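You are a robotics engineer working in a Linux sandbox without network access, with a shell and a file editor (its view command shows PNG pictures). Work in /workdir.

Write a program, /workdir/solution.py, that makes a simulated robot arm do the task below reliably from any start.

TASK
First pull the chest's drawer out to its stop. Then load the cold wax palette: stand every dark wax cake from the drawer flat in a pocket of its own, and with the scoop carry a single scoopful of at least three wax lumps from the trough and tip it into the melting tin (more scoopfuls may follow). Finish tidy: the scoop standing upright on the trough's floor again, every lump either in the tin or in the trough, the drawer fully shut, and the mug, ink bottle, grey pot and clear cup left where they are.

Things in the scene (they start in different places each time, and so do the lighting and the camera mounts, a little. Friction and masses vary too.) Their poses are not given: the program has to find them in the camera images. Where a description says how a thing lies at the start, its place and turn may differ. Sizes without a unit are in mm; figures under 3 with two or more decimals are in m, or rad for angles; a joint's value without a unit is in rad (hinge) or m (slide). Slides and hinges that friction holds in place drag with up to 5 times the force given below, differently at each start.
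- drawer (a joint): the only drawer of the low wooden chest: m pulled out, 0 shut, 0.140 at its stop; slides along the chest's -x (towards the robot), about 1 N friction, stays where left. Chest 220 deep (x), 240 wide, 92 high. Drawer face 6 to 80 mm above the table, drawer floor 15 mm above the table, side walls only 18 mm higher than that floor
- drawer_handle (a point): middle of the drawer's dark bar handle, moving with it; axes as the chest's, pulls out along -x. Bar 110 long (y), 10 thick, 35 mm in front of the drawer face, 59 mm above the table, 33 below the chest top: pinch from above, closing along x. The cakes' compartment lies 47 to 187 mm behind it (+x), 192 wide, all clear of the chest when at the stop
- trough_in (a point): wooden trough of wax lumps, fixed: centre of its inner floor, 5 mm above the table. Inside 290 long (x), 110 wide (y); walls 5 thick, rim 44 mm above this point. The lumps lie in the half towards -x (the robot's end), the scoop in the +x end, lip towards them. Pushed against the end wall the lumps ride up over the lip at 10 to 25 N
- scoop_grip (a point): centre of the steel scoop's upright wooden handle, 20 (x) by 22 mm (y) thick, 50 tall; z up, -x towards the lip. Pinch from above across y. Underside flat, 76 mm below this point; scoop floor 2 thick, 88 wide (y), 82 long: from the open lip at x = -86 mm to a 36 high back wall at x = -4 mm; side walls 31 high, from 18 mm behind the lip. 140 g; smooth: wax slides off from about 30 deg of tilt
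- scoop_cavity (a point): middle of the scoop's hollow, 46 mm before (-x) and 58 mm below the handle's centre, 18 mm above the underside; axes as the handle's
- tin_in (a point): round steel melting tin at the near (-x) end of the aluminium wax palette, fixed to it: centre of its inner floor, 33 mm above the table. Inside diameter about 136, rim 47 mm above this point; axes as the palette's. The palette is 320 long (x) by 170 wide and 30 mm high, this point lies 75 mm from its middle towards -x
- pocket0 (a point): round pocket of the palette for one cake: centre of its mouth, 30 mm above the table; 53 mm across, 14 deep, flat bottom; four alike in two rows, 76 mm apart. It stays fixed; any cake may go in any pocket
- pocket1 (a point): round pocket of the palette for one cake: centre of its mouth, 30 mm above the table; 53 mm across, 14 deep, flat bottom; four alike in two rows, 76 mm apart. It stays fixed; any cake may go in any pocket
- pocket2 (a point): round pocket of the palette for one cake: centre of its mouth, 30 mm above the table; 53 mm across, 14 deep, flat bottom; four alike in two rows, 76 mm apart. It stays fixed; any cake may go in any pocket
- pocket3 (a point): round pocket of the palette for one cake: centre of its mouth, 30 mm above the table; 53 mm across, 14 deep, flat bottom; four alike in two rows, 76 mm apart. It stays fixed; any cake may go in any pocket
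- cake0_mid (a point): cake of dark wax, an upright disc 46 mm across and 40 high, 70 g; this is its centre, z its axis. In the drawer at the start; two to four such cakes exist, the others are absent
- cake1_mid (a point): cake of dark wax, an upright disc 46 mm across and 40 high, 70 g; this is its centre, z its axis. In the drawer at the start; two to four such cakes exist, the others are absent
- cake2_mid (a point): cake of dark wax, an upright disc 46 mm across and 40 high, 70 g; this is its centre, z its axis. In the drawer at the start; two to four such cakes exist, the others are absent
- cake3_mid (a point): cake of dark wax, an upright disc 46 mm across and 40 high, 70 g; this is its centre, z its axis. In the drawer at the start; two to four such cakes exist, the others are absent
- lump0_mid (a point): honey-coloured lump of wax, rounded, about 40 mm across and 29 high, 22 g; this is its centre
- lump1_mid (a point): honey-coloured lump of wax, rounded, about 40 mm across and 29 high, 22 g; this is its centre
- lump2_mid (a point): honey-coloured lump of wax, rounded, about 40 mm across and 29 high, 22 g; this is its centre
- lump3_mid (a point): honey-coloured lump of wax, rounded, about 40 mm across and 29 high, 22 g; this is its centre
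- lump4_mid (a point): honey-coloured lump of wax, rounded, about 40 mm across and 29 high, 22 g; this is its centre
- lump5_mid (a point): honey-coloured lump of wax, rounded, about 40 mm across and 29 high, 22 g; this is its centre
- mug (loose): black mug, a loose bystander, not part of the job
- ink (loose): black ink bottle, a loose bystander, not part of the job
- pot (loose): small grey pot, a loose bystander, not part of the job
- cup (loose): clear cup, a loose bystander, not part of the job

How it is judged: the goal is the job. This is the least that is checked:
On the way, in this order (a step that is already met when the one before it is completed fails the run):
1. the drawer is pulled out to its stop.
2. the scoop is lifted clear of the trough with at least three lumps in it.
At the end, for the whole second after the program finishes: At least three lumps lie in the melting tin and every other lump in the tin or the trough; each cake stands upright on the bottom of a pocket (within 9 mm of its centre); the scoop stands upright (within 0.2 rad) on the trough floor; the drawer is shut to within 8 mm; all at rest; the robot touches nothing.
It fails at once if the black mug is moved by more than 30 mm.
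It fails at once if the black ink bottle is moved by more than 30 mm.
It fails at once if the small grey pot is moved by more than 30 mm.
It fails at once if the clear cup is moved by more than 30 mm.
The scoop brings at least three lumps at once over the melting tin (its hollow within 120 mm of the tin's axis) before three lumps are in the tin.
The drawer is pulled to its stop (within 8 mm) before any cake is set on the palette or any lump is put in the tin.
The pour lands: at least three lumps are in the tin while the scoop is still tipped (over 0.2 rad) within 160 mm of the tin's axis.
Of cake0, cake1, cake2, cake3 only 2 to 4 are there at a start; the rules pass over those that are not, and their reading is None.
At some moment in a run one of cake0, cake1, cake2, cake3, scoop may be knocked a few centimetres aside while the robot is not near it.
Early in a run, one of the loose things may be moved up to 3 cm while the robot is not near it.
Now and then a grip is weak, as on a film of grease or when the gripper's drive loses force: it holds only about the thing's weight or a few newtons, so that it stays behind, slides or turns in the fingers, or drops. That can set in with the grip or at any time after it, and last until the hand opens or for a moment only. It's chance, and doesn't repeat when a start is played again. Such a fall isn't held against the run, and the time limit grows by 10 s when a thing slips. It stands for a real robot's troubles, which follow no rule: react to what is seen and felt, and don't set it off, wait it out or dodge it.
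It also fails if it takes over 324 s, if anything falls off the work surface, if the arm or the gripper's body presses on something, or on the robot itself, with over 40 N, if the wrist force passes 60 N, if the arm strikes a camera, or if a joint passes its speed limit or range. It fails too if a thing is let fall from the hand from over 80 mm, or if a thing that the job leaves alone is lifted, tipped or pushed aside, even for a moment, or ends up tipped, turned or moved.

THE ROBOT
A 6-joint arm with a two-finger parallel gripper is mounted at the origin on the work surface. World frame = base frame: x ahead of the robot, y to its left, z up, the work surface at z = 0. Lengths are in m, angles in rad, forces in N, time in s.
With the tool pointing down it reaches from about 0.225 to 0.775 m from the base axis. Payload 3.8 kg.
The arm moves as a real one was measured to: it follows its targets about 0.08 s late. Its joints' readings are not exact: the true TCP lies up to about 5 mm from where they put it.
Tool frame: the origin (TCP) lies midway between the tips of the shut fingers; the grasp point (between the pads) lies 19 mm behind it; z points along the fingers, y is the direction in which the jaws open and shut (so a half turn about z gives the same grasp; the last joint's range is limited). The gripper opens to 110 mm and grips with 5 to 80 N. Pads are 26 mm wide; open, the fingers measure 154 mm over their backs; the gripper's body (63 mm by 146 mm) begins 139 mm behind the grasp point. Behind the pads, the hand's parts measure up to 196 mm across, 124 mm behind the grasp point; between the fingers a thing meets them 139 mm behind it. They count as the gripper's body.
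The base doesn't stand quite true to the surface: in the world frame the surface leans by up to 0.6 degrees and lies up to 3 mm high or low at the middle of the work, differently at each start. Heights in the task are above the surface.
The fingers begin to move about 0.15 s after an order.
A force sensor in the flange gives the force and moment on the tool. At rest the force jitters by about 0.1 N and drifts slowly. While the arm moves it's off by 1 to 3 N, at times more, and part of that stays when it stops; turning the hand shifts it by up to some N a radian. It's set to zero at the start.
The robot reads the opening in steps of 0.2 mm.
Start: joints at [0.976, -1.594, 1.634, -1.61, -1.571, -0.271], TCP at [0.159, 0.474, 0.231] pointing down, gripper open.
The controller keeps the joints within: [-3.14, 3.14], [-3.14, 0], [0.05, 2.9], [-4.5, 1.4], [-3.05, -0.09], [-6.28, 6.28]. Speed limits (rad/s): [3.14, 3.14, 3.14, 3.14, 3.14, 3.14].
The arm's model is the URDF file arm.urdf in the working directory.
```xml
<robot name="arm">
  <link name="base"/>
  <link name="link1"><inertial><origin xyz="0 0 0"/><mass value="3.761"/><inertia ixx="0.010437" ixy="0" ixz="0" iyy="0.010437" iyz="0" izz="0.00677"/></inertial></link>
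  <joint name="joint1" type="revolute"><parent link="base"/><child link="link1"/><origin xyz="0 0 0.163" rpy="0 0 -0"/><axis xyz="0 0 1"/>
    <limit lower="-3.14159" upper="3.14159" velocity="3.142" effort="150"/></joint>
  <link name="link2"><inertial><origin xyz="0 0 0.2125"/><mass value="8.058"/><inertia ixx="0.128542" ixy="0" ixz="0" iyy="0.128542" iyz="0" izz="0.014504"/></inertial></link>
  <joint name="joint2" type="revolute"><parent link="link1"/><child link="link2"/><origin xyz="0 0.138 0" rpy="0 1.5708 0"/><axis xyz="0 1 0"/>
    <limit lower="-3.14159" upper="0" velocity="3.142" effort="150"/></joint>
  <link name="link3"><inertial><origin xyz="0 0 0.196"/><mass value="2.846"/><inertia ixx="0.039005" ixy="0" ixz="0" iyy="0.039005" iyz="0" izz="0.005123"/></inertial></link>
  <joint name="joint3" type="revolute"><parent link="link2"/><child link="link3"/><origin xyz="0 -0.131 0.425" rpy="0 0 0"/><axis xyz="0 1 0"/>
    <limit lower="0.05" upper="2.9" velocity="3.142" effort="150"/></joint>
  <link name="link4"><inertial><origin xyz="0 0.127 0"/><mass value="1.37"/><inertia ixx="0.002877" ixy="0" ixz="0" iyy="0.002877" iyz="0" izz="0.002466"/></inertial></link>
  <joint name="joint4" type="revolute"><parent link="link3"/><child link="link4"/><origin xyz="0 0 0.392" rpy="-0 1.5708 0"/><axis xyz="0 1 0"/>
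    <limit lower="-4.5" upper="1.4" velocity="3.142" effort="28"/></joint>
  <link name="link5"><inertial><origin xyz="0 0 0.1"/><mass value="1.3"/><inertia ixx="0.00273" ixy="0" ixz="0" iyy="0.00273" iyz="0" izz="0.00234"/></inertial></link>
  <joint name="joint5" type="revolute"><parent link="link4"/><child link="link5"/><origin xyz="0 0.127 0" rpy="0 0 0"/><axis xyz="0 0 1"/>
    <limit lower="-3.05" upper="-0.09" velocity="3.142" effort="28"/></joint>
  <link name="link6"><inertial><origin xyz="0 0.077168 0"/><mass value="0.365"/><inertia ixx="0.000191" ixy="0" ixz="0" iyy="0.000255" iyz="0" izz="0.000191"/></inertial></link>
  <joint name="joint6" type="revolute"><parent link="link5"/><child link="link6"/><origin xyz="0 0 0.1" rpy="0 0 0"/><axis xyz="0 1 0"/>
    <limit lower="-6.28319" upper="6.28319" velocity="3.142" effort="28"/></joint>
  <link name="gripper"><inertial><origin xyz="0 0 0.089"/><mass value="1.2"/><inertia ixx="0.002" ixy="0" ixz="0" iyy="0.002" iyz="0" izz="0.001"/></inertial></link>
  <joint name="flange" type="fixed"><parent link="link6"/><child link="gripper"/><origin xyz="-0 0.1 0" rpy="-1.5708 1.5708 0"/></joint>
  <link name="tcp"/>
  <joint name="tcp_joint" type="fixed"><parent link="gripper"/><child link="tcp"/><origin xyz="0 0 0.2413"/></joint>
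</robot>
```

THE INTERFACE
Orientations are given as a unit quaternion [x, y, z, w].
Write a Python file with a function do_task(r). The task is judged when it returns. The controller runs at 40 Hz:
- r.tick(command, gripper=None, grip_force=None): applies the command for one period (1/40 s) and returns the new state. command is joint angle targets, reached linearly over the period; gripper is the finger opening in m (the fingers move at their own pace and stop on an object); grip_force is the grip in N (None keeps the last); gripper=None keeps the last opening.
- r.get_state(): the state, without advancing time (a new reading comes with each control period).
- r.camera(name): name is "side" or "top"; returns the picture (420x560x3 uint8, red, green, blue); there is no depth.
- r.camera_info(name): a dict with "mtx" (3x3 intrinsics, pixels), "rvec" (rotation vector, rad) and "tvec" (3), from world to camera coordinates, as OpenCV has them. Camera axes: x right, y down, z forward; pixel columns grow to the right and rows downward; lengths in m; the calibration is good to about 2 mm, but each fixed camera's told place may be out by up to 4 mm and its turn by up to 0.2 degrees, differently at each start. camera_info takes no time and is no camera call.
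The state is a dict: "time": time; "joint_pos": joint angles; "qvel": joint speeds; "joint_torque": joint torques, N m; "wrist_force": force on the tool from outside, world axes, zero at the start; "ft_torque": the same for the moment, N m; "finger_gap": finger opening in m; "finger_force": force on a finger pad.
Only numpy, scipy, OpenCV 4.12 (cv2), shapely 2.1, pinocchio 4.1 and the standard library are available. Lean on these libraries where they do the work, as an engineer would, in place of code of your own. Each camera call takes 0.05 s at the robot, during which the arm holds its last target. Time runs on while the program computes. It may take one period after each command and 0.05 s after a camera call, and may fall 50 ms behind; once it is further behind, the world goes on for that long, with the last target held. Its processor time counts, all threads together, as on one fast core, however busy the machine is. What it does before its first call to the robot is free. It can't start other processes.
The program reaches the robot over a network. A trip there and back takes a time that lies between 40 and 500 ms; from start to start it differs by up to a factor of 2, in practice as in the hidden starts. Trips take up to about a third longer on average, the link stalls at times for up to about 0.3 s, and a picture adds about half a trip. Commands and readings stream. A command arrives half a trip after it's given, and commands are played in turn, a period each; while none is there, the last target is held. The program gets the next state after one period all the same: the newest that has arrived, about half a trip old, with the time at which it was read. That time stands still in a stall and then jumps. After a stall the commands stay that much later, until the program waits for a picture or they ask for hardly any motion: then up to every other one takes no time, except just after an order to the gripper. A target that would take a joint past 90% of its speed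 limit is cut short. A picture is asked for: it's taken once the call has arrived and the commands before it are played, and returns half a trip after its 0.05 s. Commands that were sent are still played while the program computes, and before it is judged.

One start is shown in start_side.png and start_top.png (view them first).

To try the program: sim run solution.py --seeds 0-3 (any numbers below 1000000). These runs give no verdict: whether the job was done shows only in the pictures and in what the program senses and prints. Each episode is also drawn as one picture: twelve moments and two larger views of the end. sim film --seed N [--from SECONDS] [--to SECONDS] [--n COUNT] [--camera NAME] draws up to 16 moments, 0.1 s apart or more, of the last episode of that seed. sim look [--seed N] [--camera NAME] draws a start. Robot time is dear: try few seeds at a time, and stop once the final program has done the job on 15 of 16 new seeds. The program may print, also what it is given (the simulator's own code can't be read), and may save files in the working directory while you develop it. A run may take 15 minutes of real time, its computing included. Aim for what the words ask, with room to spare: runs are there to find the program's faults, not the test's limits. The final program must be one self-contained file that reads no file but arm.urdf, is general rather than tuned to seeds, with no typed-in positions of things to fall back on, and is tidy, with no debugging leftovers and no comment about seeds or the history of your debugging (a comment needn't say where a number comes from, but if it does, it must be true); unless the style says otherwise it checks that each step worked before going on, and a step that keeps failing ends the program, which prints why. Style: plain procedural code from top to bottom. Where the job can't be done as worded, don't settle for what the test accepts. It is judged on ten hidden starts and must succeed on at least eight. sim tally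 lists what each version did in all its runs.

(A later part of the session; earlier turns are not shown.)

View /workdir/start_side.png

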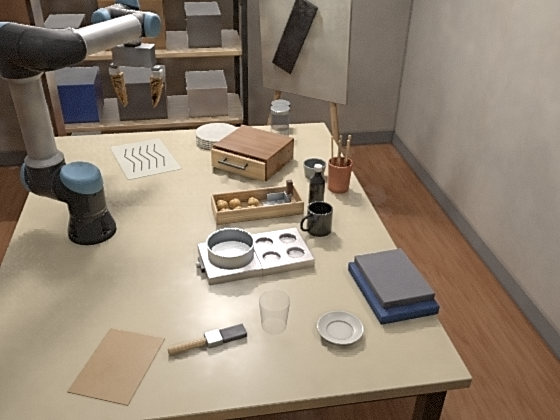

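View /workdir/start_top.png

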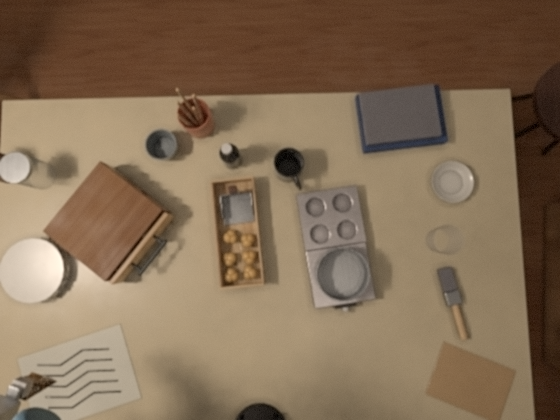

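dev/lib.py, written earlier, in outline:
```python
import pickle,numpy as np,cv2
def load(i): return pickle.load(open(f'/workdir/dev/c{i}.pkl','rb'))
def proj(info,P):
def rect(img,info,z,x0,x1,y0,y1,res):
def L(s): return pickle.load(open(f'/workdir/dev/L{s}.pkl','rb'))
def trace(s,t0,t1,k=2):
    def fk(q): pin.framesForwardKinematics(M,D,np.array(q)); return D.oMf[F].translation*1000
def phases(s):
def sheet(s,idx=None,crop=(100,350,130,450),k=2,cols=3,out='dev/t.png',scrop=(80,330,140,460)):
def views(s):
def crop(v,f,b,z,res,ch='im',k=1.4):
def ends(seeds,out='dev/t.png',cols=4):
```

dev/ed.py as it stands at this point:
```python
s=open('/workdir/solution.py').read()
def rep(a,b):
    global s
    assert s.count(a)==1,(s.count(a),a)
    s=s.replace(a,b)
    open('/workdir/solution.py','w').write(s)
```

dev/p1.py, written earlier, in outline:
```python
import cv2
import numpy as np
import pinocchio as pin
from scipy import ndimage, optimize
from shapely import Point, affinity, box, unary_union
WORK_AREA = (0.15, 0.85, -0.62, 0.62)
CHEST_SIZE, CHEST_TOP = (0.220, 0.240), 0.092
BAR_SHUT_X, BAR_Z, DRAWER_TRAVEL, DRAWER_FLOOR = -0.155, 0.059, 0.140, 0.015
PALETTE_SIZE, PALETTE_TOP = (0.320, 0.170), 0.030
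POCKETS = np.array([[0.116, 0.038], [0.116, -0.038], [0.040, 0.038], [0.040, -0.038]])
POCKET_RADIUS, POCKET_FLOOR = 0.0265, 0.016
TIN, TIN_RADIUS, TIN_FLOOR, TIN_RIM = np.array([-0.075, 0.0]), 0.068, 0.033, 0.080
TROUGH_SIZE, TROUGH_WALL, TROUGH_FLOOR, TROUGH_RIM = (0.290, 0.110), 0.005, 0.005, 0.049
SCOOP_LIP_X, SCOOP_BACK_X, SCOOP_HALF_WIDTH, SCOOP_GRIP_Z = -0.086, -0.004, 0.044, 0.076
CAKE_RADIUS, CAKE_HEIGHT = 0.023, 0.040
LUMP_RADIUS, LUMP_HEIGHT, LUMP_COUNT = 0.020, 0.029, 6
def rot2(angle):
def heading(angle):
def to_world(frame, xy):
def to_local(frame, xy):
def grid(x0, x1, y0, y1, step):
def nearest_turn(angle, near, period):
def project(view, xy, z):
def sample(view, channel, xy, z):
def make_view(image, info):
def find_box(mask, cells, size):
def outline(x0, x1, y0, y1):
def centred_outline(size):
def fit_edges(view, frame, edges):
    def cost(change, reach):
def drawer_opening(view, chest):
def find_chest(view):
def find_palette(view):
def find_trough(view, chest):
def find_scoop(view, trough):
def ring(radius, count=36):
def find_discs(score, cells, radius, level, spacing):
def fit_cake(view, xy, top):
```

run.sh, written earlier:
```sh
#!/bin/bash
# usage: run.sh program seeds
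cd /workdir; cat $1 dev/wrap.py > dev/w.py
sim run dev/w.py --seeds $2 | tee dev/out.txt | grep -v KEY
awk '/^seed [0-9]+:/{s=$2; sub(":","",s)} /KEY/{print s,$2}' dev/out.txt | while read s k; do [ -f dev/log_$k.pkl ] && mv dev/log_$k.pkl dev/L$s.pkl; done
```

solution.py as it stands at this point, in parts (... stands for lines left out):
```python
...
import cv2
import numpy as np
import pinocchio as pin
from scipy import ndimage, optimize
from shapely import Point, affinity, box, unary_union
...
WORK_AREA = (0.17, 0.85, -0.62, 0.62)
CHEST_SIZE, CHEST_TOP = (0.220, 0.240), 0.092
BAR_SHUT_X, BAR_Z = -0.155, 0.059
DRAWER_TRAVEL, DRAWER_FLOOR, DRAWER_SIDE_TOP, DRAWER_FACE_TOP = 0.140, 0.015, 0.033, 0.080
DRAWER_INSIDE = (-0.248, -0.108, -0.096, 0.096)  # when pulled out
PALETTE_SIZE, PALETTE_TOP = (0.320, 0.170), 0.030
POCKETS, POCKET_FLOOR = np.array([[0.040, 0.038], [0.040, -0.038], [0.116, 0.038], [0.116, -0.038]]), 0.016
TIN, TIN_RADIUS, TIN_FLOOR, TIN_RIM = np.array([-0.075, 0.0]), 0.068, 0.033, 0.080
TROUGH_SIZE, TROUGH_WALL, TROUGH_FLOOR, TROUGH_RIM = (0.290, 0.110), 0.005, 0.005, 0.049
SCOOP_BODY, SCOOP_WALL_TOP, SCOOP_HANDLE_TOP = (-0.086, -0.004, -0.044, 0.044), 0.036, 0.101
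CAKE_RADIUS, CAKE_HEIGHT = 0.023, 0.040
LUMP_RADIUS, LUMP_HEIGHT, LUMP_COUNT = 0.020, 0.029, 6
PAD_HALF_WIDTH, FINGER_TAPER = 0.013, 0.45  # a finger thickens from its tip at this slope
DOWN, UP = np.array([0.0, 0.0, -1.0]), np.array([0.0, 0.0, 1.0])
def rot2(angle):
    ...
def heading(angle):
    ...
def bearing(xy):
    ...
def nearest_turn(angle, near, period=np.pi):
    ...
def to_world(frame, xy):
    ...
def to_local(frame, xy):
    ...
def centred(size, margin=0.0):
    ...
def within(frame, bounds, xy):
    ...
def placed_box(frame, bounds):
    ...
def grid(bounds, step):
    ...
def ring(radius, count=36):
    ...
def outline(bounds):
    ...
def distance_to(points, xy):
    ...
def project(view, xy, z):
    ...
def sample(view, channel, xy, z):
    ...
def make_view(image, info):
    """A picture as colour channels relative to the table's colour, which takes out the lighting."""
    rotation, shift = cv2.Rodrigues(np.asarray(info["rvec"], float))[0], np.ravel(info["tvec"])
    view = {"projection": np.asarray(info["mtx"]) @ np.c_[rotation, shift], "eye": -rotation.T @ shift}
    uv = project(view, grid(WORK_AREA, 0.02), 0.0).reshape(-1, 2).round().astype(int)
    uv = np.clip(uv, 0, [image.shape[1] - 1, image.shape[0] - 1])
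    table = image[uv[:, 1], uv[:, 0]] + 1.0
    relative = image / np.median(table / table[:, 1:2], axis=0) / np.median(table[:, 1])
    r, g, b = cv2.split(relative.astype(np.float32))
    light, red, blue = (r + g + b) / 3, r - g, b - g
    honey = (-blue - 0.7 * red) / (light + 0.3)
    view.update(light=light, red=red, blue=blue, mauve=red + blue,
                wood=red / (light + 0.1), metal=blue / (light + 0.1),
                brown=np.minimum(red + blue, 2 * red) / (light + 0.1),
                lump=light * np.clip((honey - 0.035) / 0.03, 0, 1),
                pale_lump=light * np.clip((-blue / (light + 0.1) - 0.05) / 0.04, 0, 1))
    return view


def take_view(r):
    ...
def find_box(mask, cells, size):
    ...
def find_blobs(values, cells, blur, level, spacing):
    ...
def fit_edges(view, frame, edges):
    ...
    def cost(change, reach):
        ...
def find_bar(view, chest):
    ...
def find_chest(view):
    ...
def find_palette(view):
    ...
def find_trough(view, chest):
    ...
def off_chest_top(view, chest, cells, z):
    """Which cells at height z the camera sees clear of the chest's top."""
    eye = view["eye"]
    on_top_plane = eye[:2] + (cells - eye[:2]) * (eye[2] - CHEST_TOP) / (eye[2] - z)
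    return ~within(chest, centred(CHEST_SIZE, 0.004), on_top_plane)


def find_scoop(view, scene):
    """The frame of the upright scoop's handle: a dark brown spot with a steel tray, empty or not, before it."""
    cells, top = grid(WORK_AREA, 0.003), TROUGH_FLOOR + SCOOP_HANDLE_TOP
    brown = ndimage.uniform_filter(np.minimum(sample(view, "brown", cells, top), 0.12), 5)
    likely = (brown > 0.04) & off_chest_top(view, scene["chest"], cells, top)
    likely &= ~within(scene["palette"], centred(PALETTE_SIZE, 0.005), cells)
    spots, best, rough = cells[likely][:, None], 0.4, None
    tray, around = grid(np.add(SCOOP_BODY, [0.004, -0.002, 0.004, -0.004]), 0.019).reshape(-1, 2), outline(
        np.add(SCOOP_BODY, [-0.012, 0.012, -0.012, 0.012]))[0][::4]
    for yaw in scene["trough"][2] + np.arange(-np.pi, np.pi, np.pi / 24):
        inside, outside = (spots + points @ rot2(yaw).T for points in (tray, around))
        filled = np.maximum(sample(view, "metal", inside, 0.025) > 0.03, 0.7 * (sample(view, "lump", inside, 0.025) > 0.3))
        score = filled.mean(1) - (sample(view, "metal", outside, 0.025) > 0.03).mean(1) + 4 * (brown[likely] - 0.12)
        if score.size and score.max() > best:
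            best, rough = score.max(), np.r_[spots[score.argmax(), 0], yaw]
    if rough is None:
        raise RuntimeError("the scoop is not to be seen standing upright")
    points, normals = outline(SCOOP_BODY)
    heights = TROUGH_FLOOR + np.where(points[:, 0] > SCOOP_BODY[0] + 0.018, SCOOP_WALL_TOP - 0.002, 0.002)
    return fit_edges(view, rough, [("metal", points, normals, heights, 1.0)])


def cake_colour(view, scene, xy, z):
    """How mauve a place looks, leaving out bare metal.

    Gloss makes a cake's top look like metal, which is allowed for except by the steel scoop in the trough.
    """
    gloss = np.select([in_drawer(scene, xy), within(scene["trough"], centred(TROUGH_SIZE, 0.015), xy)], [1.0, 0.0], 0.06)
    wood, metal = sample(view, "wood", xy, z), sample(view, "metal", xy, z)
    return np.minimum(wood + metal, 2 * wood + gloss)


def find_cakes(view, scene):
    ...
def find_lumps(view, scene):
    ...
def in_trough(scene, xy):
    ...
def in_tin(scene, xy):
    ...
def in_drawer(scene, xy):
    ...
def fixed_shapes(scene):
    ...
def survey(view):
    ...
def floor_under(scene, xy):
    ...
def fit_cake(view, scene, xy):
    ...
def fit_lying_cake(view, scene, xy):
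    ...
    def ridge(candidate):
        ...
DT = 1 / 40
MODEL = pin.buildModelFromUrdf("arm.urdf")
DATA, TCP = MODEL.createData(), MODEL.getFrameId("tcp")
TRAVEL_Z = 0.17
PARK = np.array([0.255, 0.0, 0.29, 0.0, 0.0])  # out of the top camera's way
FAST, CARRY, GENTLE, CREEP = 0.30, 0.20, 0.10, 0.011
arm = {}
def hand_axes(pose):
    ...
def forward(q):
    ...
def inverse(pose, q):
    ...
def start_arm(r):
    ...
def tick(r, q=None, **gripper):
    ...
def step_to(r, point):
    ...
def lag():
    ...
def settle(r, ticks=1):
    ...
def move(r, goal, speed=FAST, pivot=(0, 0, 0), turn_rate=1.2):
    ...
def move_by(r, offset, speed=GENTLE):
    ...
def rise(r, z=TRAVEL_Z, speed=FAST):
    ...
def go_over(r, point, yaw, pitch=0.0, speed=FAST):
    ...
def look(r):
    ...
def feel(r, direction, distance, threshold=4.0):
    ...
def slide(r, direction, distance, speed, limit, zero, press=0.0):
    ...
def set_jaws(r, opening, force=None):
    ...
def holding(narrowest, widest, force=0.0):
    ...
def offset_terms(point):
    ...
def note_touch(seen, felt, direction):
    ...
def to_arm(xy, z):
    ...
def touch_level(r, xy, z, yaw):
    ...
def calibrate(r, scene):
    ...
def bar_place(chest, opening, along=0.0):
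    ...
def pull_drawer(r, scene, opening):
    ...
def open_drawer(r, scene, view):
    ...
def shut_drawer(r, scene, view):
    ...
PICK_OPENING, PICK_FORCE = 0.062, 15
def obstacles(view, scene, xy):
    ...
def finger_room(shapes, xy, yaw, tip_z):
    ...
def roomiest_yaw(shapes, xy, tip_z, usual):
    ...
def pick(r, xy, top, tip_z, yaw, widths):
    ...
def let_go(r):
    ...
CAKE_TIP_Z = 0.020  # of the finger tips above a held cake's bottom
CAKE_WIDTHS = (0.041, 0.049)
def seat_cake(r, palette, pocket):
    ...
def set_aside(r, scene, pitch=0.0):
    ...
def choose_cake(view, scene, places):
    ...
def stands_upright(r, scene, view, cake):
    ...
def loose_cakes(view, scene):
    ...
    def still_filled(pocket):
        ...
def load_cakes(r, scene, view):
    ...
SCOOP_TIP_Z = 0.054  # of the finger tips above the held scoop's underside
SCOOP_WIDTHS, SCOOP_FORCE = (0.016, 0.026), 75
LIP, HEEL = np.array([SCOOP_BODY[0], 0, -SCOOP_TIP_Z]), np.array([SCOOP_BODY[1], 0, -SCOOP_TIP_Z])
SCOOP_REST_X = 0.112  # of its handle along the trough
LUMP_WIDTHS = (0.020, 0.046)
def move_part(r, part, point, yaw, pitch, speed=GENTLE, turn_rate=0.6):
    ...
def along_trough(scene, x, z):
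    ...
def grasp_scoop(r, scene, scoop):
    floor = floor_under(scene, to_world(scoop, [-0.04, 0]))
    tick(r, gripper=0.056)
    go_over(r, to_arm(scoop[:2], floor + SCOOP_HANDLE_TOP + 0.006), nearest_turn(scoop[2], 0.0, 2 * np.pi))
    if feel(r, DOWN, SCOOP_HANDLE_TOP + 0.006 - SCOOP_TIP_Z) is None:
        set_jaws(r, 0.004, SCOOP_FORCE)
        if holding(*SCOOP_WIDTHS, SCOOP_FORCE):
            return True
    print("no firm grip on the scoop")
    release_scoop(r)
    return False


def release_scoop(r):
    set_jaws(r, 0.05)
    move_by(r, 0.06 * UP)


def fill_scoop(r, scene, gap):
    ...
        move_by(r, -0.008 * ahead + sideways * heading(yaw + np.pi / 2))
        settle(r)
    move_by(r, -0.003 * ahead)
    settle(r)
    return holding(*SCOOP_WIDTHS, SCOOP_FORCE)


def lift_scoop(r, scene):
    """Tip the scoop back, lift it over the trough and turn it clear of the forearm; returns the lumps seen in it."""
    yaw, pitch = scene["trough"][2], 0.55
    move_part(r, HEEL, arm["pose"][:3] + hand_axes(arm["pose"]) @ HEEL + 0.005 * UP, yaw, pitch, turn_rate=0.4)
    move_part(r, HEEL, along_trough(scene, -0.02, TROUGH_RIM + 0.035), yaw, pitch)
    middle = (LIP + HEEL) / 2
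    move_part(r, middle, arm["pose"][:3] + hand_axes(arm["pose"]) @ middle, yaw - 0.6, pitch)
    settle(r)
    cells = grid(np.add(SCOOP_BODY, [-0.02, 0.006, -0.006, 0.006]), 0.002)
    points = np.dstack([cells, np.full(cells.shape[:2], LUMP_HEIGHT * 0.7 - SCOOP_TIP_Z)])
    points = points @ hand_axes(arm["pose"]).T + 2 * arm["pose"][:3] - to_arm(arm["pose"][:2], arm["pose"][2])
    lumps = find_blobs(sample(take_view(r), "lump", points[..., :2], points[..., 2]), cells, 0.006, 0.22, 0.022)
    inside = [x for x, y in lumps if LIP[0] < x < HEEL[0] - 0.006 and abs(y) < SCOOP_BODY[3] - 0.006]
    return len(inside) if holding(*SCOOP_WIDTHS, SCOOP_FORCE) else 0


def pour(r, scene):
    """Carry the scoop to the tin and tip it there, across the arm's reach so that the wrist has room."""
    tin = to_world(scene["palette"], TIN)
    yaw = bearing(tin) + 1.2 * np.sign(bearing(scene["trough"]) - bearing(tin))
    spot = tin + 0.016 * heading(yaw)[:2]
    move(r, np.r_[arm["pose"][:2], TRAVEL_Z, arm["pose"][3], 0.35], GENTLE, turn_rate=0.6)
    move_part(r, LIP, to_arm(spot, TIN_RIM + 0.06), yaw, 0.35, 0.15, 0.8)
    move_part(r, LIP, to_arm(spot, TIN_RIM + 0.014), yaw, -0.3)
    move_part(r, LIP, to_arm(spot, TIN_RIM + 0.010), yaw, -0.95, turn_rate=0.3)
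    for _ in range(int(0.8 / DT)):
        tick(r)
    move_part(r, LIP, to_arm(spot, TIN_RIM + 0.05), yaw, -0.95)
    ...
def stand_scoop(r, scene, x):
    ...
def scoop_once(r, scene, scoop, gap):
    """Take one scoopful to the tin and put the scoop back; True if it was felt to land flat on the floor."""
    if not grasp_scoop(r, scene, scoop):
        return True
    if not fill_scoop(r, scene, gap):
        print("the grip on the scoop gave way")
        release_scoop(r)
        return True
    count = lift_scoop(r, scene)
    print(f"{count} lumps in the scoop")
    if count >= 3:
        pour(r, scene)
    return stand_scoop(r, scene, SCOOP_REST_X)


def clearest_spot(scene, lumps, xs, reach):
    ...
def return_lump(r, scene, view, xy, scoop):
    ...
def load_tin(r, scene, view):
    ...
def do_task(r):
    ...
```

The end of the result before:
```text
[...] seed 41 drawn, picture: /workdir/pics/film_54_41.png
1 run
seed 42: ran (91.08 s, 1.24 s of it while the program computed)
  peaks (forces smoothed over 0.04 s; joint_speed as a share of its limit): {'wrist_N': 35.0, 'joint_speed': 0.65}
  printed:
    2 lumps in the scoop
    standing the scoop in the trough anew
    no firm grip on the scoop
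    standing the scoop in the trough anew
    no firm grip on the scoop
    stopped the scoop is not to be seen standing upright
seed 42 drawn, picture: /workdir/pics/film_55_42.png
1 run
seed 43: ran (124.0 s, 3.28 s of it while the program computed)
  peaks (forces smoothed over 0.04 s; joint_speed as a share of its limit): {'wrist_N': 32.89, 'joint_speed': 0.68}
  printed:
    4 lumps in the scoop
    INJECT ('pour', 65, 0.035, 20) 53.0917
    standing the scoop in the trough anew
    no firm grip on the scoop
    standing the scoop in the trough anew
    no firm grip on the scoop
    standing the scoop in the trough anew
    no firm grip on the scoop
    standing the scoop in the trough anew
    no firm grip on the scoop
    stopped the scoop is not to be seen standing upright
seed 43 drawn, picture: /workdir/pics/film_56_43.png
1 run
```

```bash
cd /workdir; cat > dev/t11.py <<'E'
import sys,time;sys.path.insert(0,'dev');sys.path.insert(0,'.')
from lib import *
from solution import *
np.set_printoptions(precision=3,suppress=True,linewidth=200)
o=[]
for s in map(int,sys.argv[1:]):
    V=views(s); sc=survey(V[0]); row=[]
    for v in (V[:5]+V[-1:]*6)[:6]:
        b=(-.2,.2,-.16,.16); a=crop(v,sc['trough'],b,.05,.001).copy()
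        try:
            f=find_scoop(v,sc); print(s,round(v['t']),v['park'],to_local(sc['trough'],f[:2]),round(f[2]-sc['trough'][2],2))
            for p in to_local(sc['trough'],to_world(f,np.vstack([outline(SCOOP_BODY)[0],ring(.01,12)]))): cv2.circle(a,(int(p[1]*1000+160),int(p[0]*1000+200)),1,(255,0,0),-1)
        except RuntimeError as e: print(s,round(v['t']),e)
        cv2.putText(a,'%d %.0f'%(s,v['t']),(5,20),0,.6,(255,255,255),2); row.append(a)
    o.append(np.hstack(row))
cv2.imwrite('dev/t.png',np.vstack(o)[...,::-1])
E
python3 dev/t11.py 40 41 42 43
```

View /workdir/dev/t.png

```text
40 0 True [ 0.116 -0.004] -0.02
40 25 True [ 0.116 -0.004] -0.03
40 37 True [ 0.116 -0.005] -0.03
40 62 True [0.218 0.253] -0.16
40 77 True [0.216 0.248] -0.27
40 240 True [0.216 0.249] -0.26
41 0 True [0.217 0.157] 0.09
41 24 True [0.217 0.156] 0.05
41 39 True [0.215 0.168] 0.35
41 55 True [0.218 0.157] 0.07
41 70 True [0.217 0.155] 0.04
41 242 True [0.217 0.159] 0.13
42 0 True [ 0.116 -0.003] -0.01
42 24 True [ 0.116 -0.002] -0.0
42 50 False [0.36  0.402] 0.19
42 61 True [0.359 0.403] 0.23
42 75 True [0.355 0.406] 0.28
42 89 the scoop is not to be seen standing upright
43 0 True [ 0.112 -0.001] -0.03
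43 23 True [ 0.111 -0.001] -0.02
43 51 False [0.351 0.449] 0.05
43 62 True [0.349 0.443] -0.1
43 77 True [0.351 0.443] -0.08
43 122 the scoop is not to be seen standing upright
```

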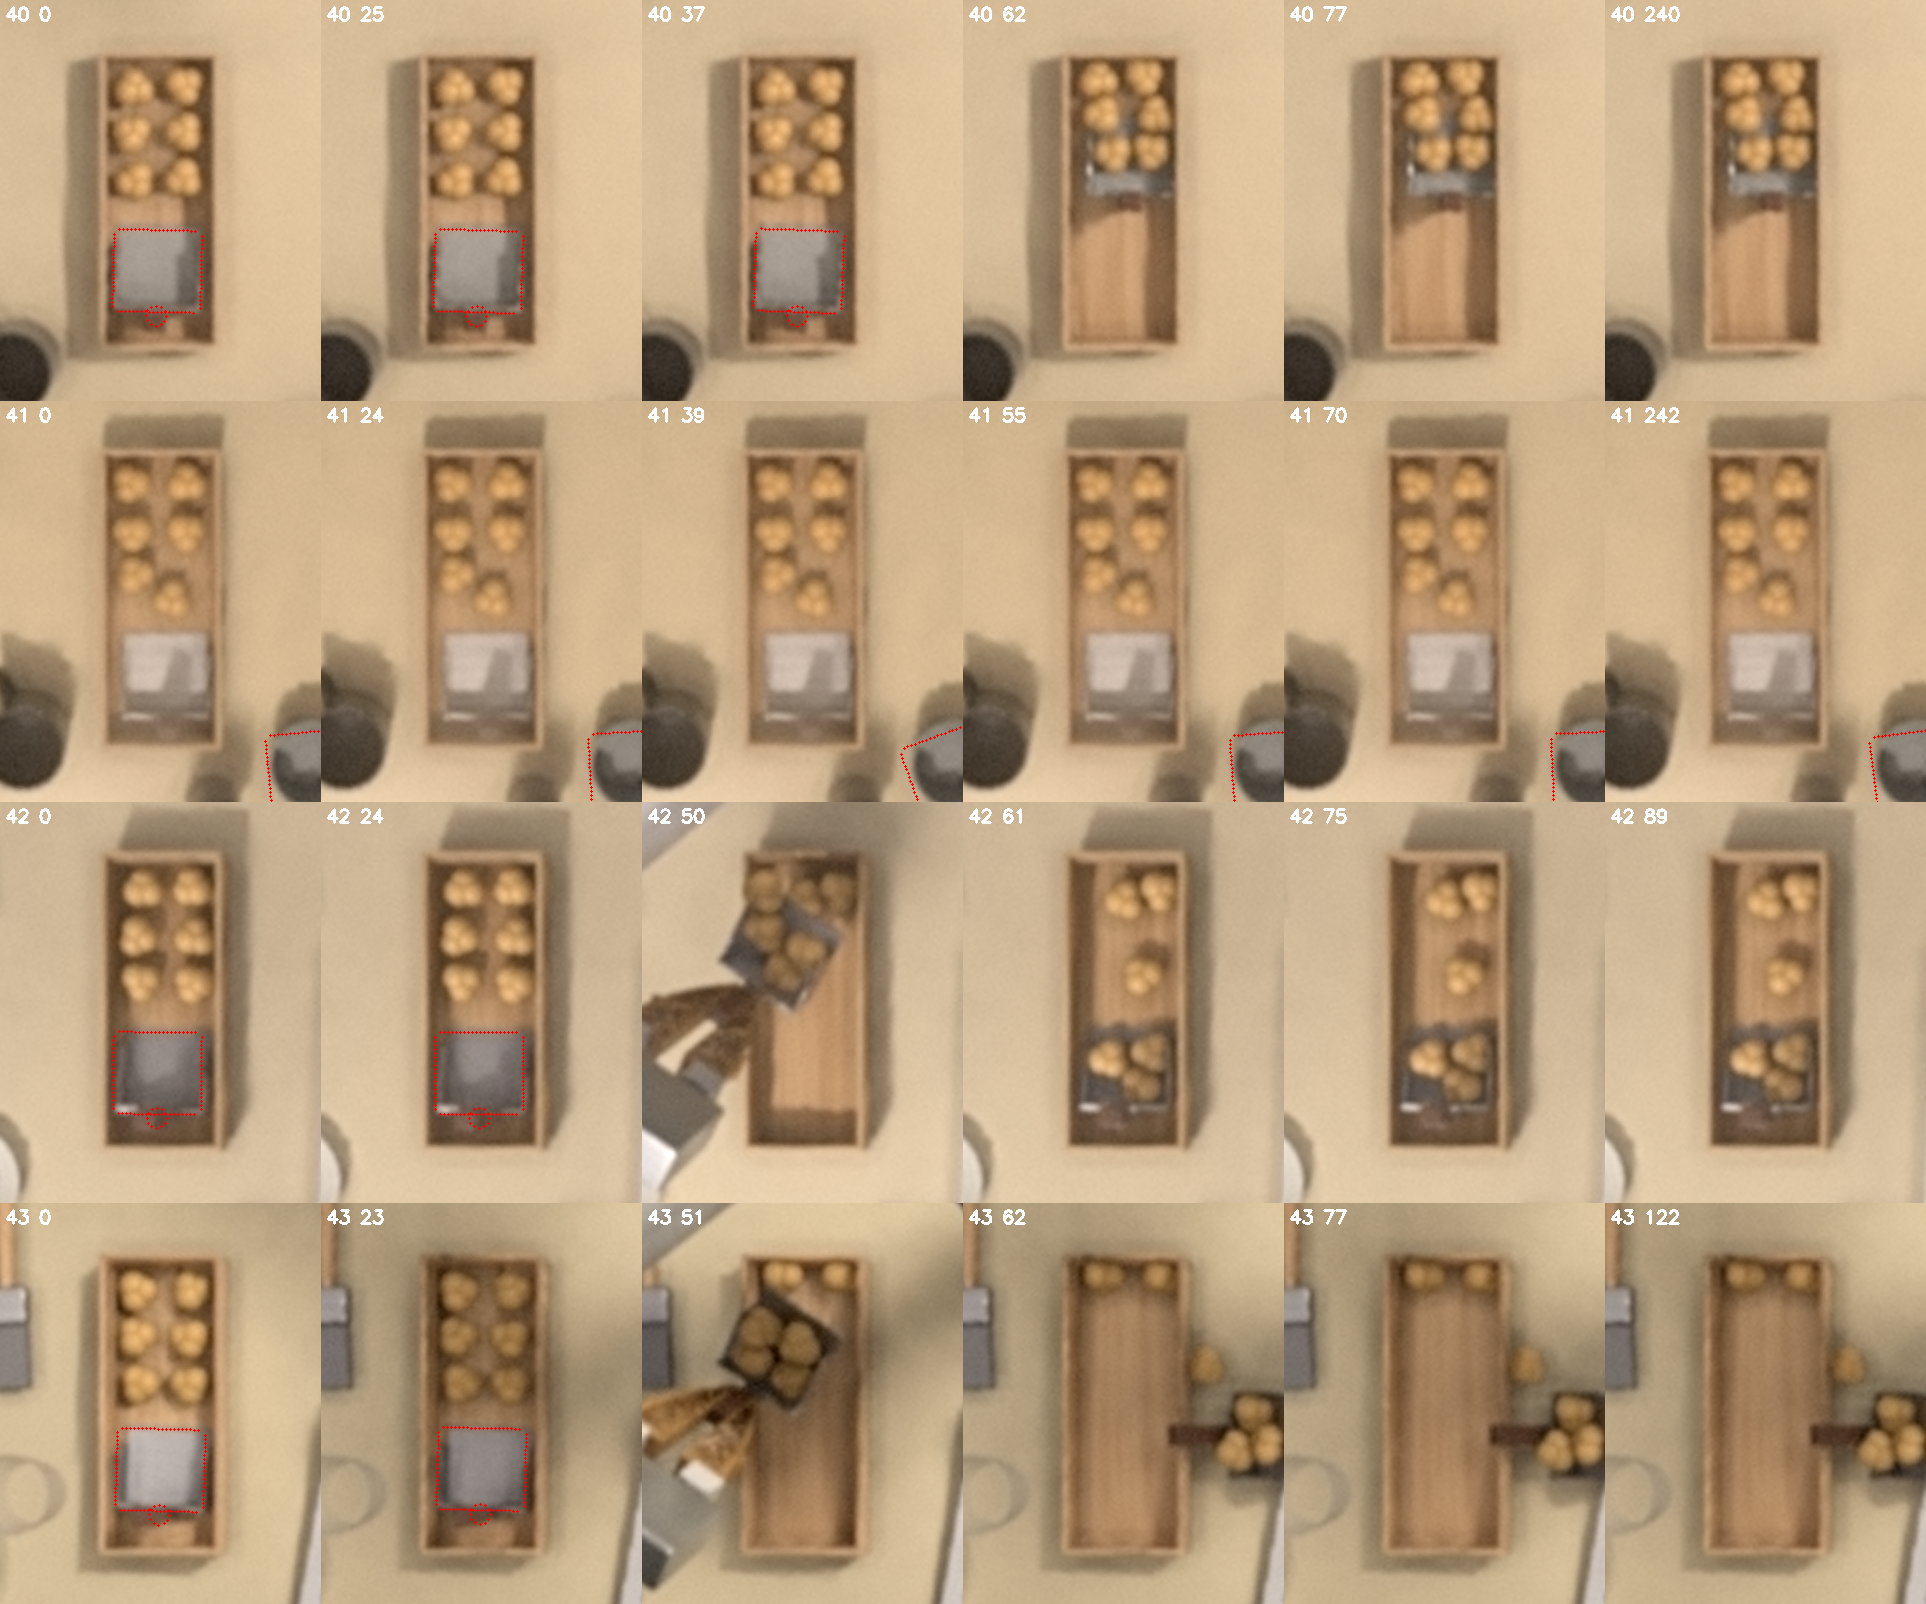

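```bash
cd /workdir; python3 - <<'E'
import sys; sys.path.insert(0,'dev')
import ed
from ed import rep
s=ed.s
a=s.index("def find_scoop"); b=s.index("def cake_colour")
rep(s[a:b],'''def match_scoop(view, spots, yaws):
    """The best frame, and its score, for a dark brown handle with a steel tray before it; lumps may hide the tray."""
    tray = grid((-0.080, -0.020, -0.036, 0.036), 0.015).reshape(-1, 2)
    back = grid((-0.012, -0.007, -0.036, 0.036), 0.006).reshape(-1, 2)
    behind = np.array([(x, side * y) for x in (0.001, 0.008) for y in (0.020, 0.028, 0.036) for side in (-1, 1)])
    ahead = grid((SCOOP_BODY[0] - 0.008, SCOOP_BODY[0] - 0.008, -0.036, 0.036), 0.012).reshape(-1, 2)
    handle = np.clip(sample(view, "brown", spots[:, None] + ring(0.005, 6), TROUGH_FLOOR + SCOOP_HANDLE_TOP), 0, 0.1)
    best, frame = -np.inf, None
    for yaw in yaws if len(spots) else ():
        def seen(channel, points, z):
            return sample(view, channel, spots[:, None] + points @ rot2(yaw).T, TROUGH_FLOOR + z)

        score = (np.maximum(seen("steel", tray, 0.015), 0.6 * (seen("lump", tray, 0.015) > 0.25)).mean(1)
                 + (seen("steel", back, SCOOP_WALL_TOP).mean(1) + 10 * handle.mean(1)) / 2
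                 - (seen("steel", behind, SCOOP_WALL_TOP).mean(1) + seen("steel", ahead, 0.0).mean(1)) / 2)
        if score.max() > best:
            best, frame = score.max(), np.r_[spots[score.argmax()], yaw]
    return frame, best


def find_scoop(view, scene):
    """The frame of the upright scoop's handle: in the trough, or else on a part of the table that was bare."""
    trough = scene["trough"]
    spots = to_world(trough, grid((-0.062, 0.136, -0.012, 0.012), 0.003)).reshape(-1, 2)
    rough, score = match_scoop(view, spots, trough[2] + np.arange(-0.24, 0.25, 0.08))
    if score < 0.75:
        cells, top = grid(WORK_AREA, 0.003), TROUGH_FLOOR + SCOOP_HANDLE_TOP
        now, before = (sample(seen, "brown", cells, top) for seen in (view, scene["start"]))
        metal_before = sample(scene["start"], "steel", cells, 0.03) > 0.5
        bare = ~ndimage.binary_dilation((before > 0.04) | metal_before, iterations=5)
        rough, score = match_scoop(view, cells[bare & (now > 0.06)], np.arange(-np.pi, np.pi, 0.1))
        if score < 1.1:
            raise RuntimeError("the scoop is not to be seen standing upright")
    points, normals = outline(SCOOP_BODY)
    heights = TROUGH_FLOOR + np.where(points[:, 0] > SCOOP_BODY[0] + 0.018, SCOOP_WALL_TOP - 0.002, 0.002)
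    return fit_edges(view, rough, [("steel", points, normals, heights, 1.0)])


''')
rep('''                brown=np.minimum''','''                steel=np.clip((blue / (light + 0.1) + 0.04) / 0.14, 0, 1),
                brown=np.minimum''')
E
cat > dev/t12.py <<'E'
import sys,time;sys.path.insert(0,'dev');sys.path.insert(0,'.')
from lib import *
import p1
from solution import *
import solution as S
np.set_printoptions(precision=3,suppress=True,linewidth=200)
ms=S.match_scoop; sco=[]
def spy(*a):
    f,s=ms(*a); sco.append(round(float(s),2)); return f,s
S.match_scoop=spy
D=[]
for i in range(24):
    d=load(i); im=np.mean(d['top'],0); v=make_view(im,d['top_info']); sc=survey(v); t=time.time(); s=find_scoop(v,sc); t=time.time()-t
    D.append(s-p1.find_scoop(p1.make_view(im,d['top_info']),sc['trough']))
print(np.mean(D,0),np.abs(D).max(0),sco,t)
for s in (30,31,33,34,35,36,37,40,41,42,43):
    V=[v for v in views(s) if v['park']]; sc=survey(V[0]); out=[]
    for v in (V[0],V[-1]):
        sco.clear()
        try: f=find_scoop(v,sc); out+=[to_local(sc['trough'],f[:2]),round(f[2]-sc['trough'][2],2)]
        except RuntimeError: out+=['none']
        out.append(list(sco))
    print(s,*out)
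o=[]
for s in (30,31,33,34,35,36,37,42,43,20,0):
    d=L(s); arm['touches']=d['touches']; v=[v for v in views(s) if not v['park']][0]; pose=v['pose']
    cells = grid(np.add(SCOOP_BODY, [-0.02, 0.006, -0.006, 0.006]), 0.001)
    pts = np.dstack([cells, np.full(cells.shape[:2], LUMP_HEIGHT * 0.7 - SCOOP_TIP_Z)]) @ hand_axes(pose).T + 2*pose[:3]-to_arm(pose[:2],pose[2])
    uv=project(v,pts[...,:2],pts[...,2]).astype(np.float32); g=lambda c: cv2.remap(v[c].astype(np.float32),uv[...,0],uv[...,1],cv2.INTER_LINEAR)
    j=lambda a: cv2.applyColorMap(np.clip(a*255,0,255).astype(np.uint8),cv2.COLORMAP_JET)[...,::-1]
    o.append(cv2.resize(np.vstack([np.clip(g('im')*1.4,0,255).astype(np.uint8),j(g('lump')),j(g('pale_lump')),j(g('steel'))]),None,fx=1.7,fy=1.7))
cv2.imwrite('dev/s.png',np.hstack(o)[...,::-1])
d=L(40)['log']; t=[st['time'] for q,st,n in d if 'release_scoop' in n][0]; trace(40,t-2,t,10)
E
python3 dev/t12.py
```

View /workdir/dev/s.png

```text
[-0.001 -0.    -0.001] [0.003 0.003 0.031] [1.93, 1.92, 1.9, 1.85, 1.92, 1.96, 1.87, 1.76, 1.9, 1.96, 1.93, 1.96, 1.85, 1.82, 1.92, 1.84, 1.87, 1.88, 1.95, 1.85, 1.95, 1.77, 1.92, 1.91] 0.0337066650390625
30 [ 0.117 -0.002] -0.01 [1.94] [0.113 0.001] 0.02 [1.93]
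31 [ 0.116 -0.005] 0.0 [1.94] [ 0.11  -0.001] -0.02 [1.9]
33 [ 0.114 -0.001] 0.02 [1.92] [0.112 0.001] -0.01 [1.85]
34 [0.121 0.   ] -0.01 [1.77] [ 0.111 -0.   ] -0.01 [1.73]
35 [ 0.126 -0.001] 0.01 [1.86] [ 0.111 -0.001] -0.02 [1.9]
36 [0.112 0.004] 0.07 [1.84] [0.112 0.001] 0.02 [1.83]
37 [ 0.116 -0.004] 0.0 [1.91] [ 0.112 -0.001] -0.02 [1.88]
40 [ 0.116 -0.004] -0.02 [1.86] [-0.     0.005] -0.03 [1.43]
41 [0.123 0.005] -0.01 [1.56] [0.123 0.006] -0.0 [1.55]
42 [ 0.116 -0.003] -0.02 [1.81] [ 0.114 -0.001] 0.0 [1.12]
43 [ 0.111 -0.003] -0.03 [1.94] none [0.47, 0.75]
31.92 [ 654.7 -110.2   68. ] [ 654.7 -110.2   69.9] [ 0.6 -0.7  0.3] 55.9 0.0 tick<step_to<feel<grasp_scoop
32.17 [ 654.7 -110.2   65.2] [ 654.7 -110.2   67.2] [0.8 0.1 0.4] 55.9 0.0 tick<step_to<feel<grasp_scoop
32.42 [ 654.7 -110.2   64.5] [ 654.6 -110.2   64.6] [-0.  -0.1  0.3] 55.9 0.0 tick<settle<feel<grasp_scoop
32.67 [ 654.7 -110.2   64.5] [ 654.7 -110.2   64.5] [-0.1 -0.4  0.8] 55.9 0.0 tick<set_jaws<grasp_scoop<scoop_once
32.92 [ 654.7 -110.2   64.5] [ 654.7 -110.2   64.5] [-0.1 -0.2  0.6] 51.0 0.0 tick<set_jaws<grasp_scoop<scoop_once
33.17 [ 654.7 -110.2   64.5] [ 654.7 -110.2   64.5] [ 0.  -0.3  0.7] 36.2 0.0 tick<set_jaws<grasp_scoop<scoop_once
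33.42 [ 654.7 -110.2   64.5] [ 654.7 -110.2   64.5] [-0.4 -0.2  0.9] 21.4 8.9 tick<set_jaws<grasp_scoop<scoop_once
33.67 [ 654.7 -110.2   64.5] [ 654.7 -110.3   64.6] [-0.3 -0.5  1.2] 19.8 75.1 tick<set_jaws<grasp_scoop<scoop_once
33.92 [ 654.7 -110.2   64.5] [ 654.7 -110.2   64.5] [0.  0.3 0.7] 21.6 7.1 tick<set_jaws<release_scoop<grasp_scoop
```

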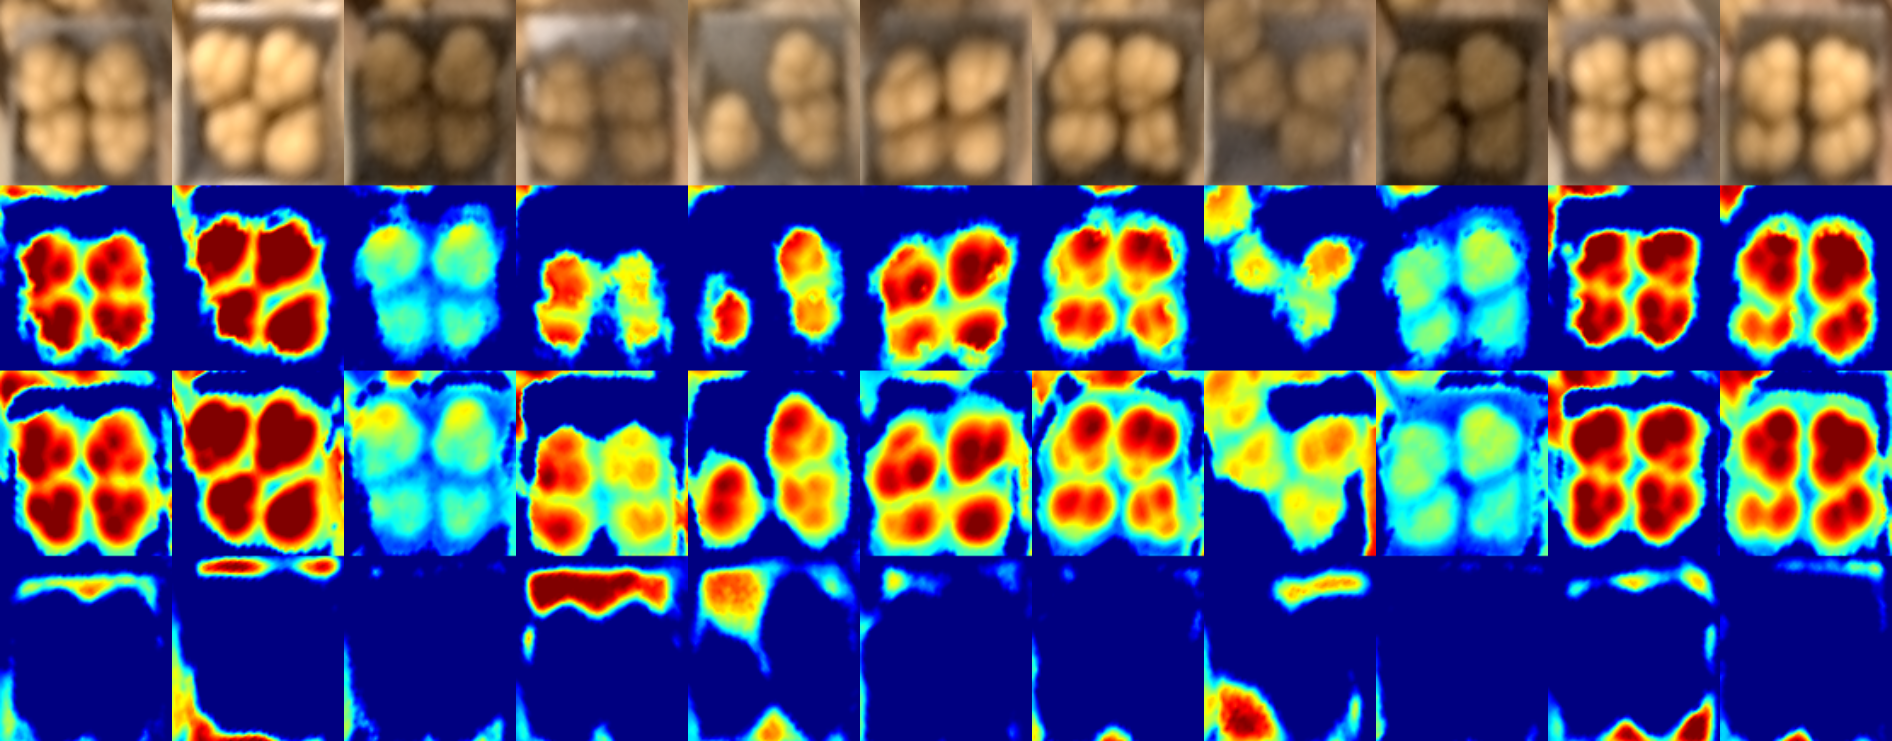

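```bash
cd /workdir; python3 - <<'E'
import sys; sys.path.insert(0,'dev')
import ed
from ed import rep
rep('''    return fit_edges(view, rough, [("steel", points, normals, heights, 1.0)])
''','''    fine = fit_edges(view, rough, [("steel", points, normals, heights, 1.0)])
    return fine if np.linalg.norm(fine[:2] - rough[:2]) < 0.006 else rough
''')
s=ed.s
a=s.index("def lift_scoop"); b=s.index("def pour(")
rep(s[a:b],'''def lift_scoop(r, scene):
    """Tip the scoop back, lift it over the trough and turn it so that the forearm does not hide it."""
    yaw, pitch, middle = scene["trough"][2], 0.55, (LIP + HEEL) / 2
    move_part(r, HEEL, arm["pose"][:3] + hand_axes(arm["pose"]) @ HEEL + 0.005 * UP, yaw, pitch, turn_rate=0.4)
    move_part(r, HEEL, along_trough(scene, -0.02, TROUGH_RIM + 0.035), yaw, pitch)
    move_part(r, middle, arm["pose"][:3] + hand_axes(arm["pose"]) @ middle, yaw - 0.6, pitch)
    settle(r)


def count_scoopful(view, pose):
    """How many lumps lie well inside the scoop that is held at this pose."""
    cells = grid(np.add(SCOOP_BODY, [-0.004, 0.004, 0, 0]), 0.002)
    points = np.dstack([cells, np.full(cells.shape[:2], LUMP_HEIGHT * 0.7 - SCOOP_TIP_Z)]) @ hand_axes(pose).T
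    points += 2 * pose[:3] - to_arm(pose[:2], pose[2])
    counts = []
    for channel in ("lump", "pale_lump"):
        honey = sample(view, channel, points[..., :2], points[..., 2])
        lumps = find_blobs(honey, cells, 0.005, max(0.22, 0.4 * honey.max()), 0.026)
        counts.append(sum(LIP[0] + 0.006 < x < HEEL[0] - 0.006 and abs(y) < SCOOP_BODY[3] - 0.009 for x, y in lumps))
    return max(counts) if counts[0] >= 2 else counts[0]


''')
rep('''    count = lift_scoop(r, scene)
''','''    lift_scoop(r, scene)
    count = count_scoopful(take_view(r), arm["pose"]) if holding(*SCOOP_WIDTHS, SCOOP_FORCE) else 0
''')
E
cat > dev/t13.py <<'E'
import sys;sys.path.insert(0,'dev');sys.path.insert(0,'.')
from lib import *
from solution import *
for s in map(int,sys.argv[1:]):
    arm['touches']=L(s)['touches']; print(s,[count_scoopful(v,v['pose']) for v in views(s) if not v['park']],end=' | ')
E
python3 dev/t13.py 30 31 33 34 35 36 37 42 43 20 0; echo
i=0; for p in "('fill_scoop',330,0.03,30)" "('lift_scoop',75,0.0225,8)" "('pour',65,0.0225,6)"; do s=$((40+i)); (cat solution.py dev/inj_scoop.py; echo "PLAN=$p") > dev/a.py; dev/run.sh dev/a.py $s; i=$((i+1)); done; python3 dev/t11.py 40 41 42 >/dev/null
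```

View /workdir/dev/t.png

```text
30 [np.int64(4)] | 31 [np.int64(4)] | 33 [np.int64(4)] | 34 [np.int64(4)] | 35 [np.int64(3)] | 36 [np.int64(4)] | 37 [np.int64(4)] | 42 [np.int64(3)] | 43 [np.int64(4)] | 20 [np.int64(4)] | 0 [np.int64(4)] | 
seed 40: ran (70.29 s, 0.64 s of it while the program computed)
  peaks (forces smoothed over 0.04 s; joint_speed as a share of its limit): {'wrist_N': 25.99, 'joint_speed': 0.5}
  printed:
    INJECT ('fill_scoop', 330, 0.03, 30) 41.8167
    4 lumps in the scoop
    4 lumps in the tin, 2 in the trough
seed 40 drawn, picture: /workdir/pics/film_57_40.png
1 run
seed 41: ran (65.45 s, 0.67 s of it while the program computed)
  peaks (forces smoothed over 0.04 s; joint_speed as a share of its limit): {'wrist_N': 29.11, 'joint_speed': 0.51}
  printed:
    INJECT ('lift_scoop', 75, 0.0225, 8) 46.6333
    0 lumps in the scoop
    standing the scoop in the trough anew
    no firm grip on the scoop
    stopped the scoop is not to be seen standing upright
seed 41 drawn, picture: /workdir/pics/film_58_41.png
1 run
seed 42: ran (88.77 s, 0.7 s of it while the program computed)
  peaks (forces smoothed over 0.04 s; joint_speed as a share of its limit): {'wrist_N': 34.02, 'joint_speed': 0.69}
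  printed:
    4 lumps in the scoop
    INJECT ('pour', 65, 0.0225, 6) 53.0917
    standing the scoop in the trough anew
    4 lumps in the tin, 2 in the trough
seed 42 drawn, picture: /workdir/pics/film_59_42.png
1 run
```

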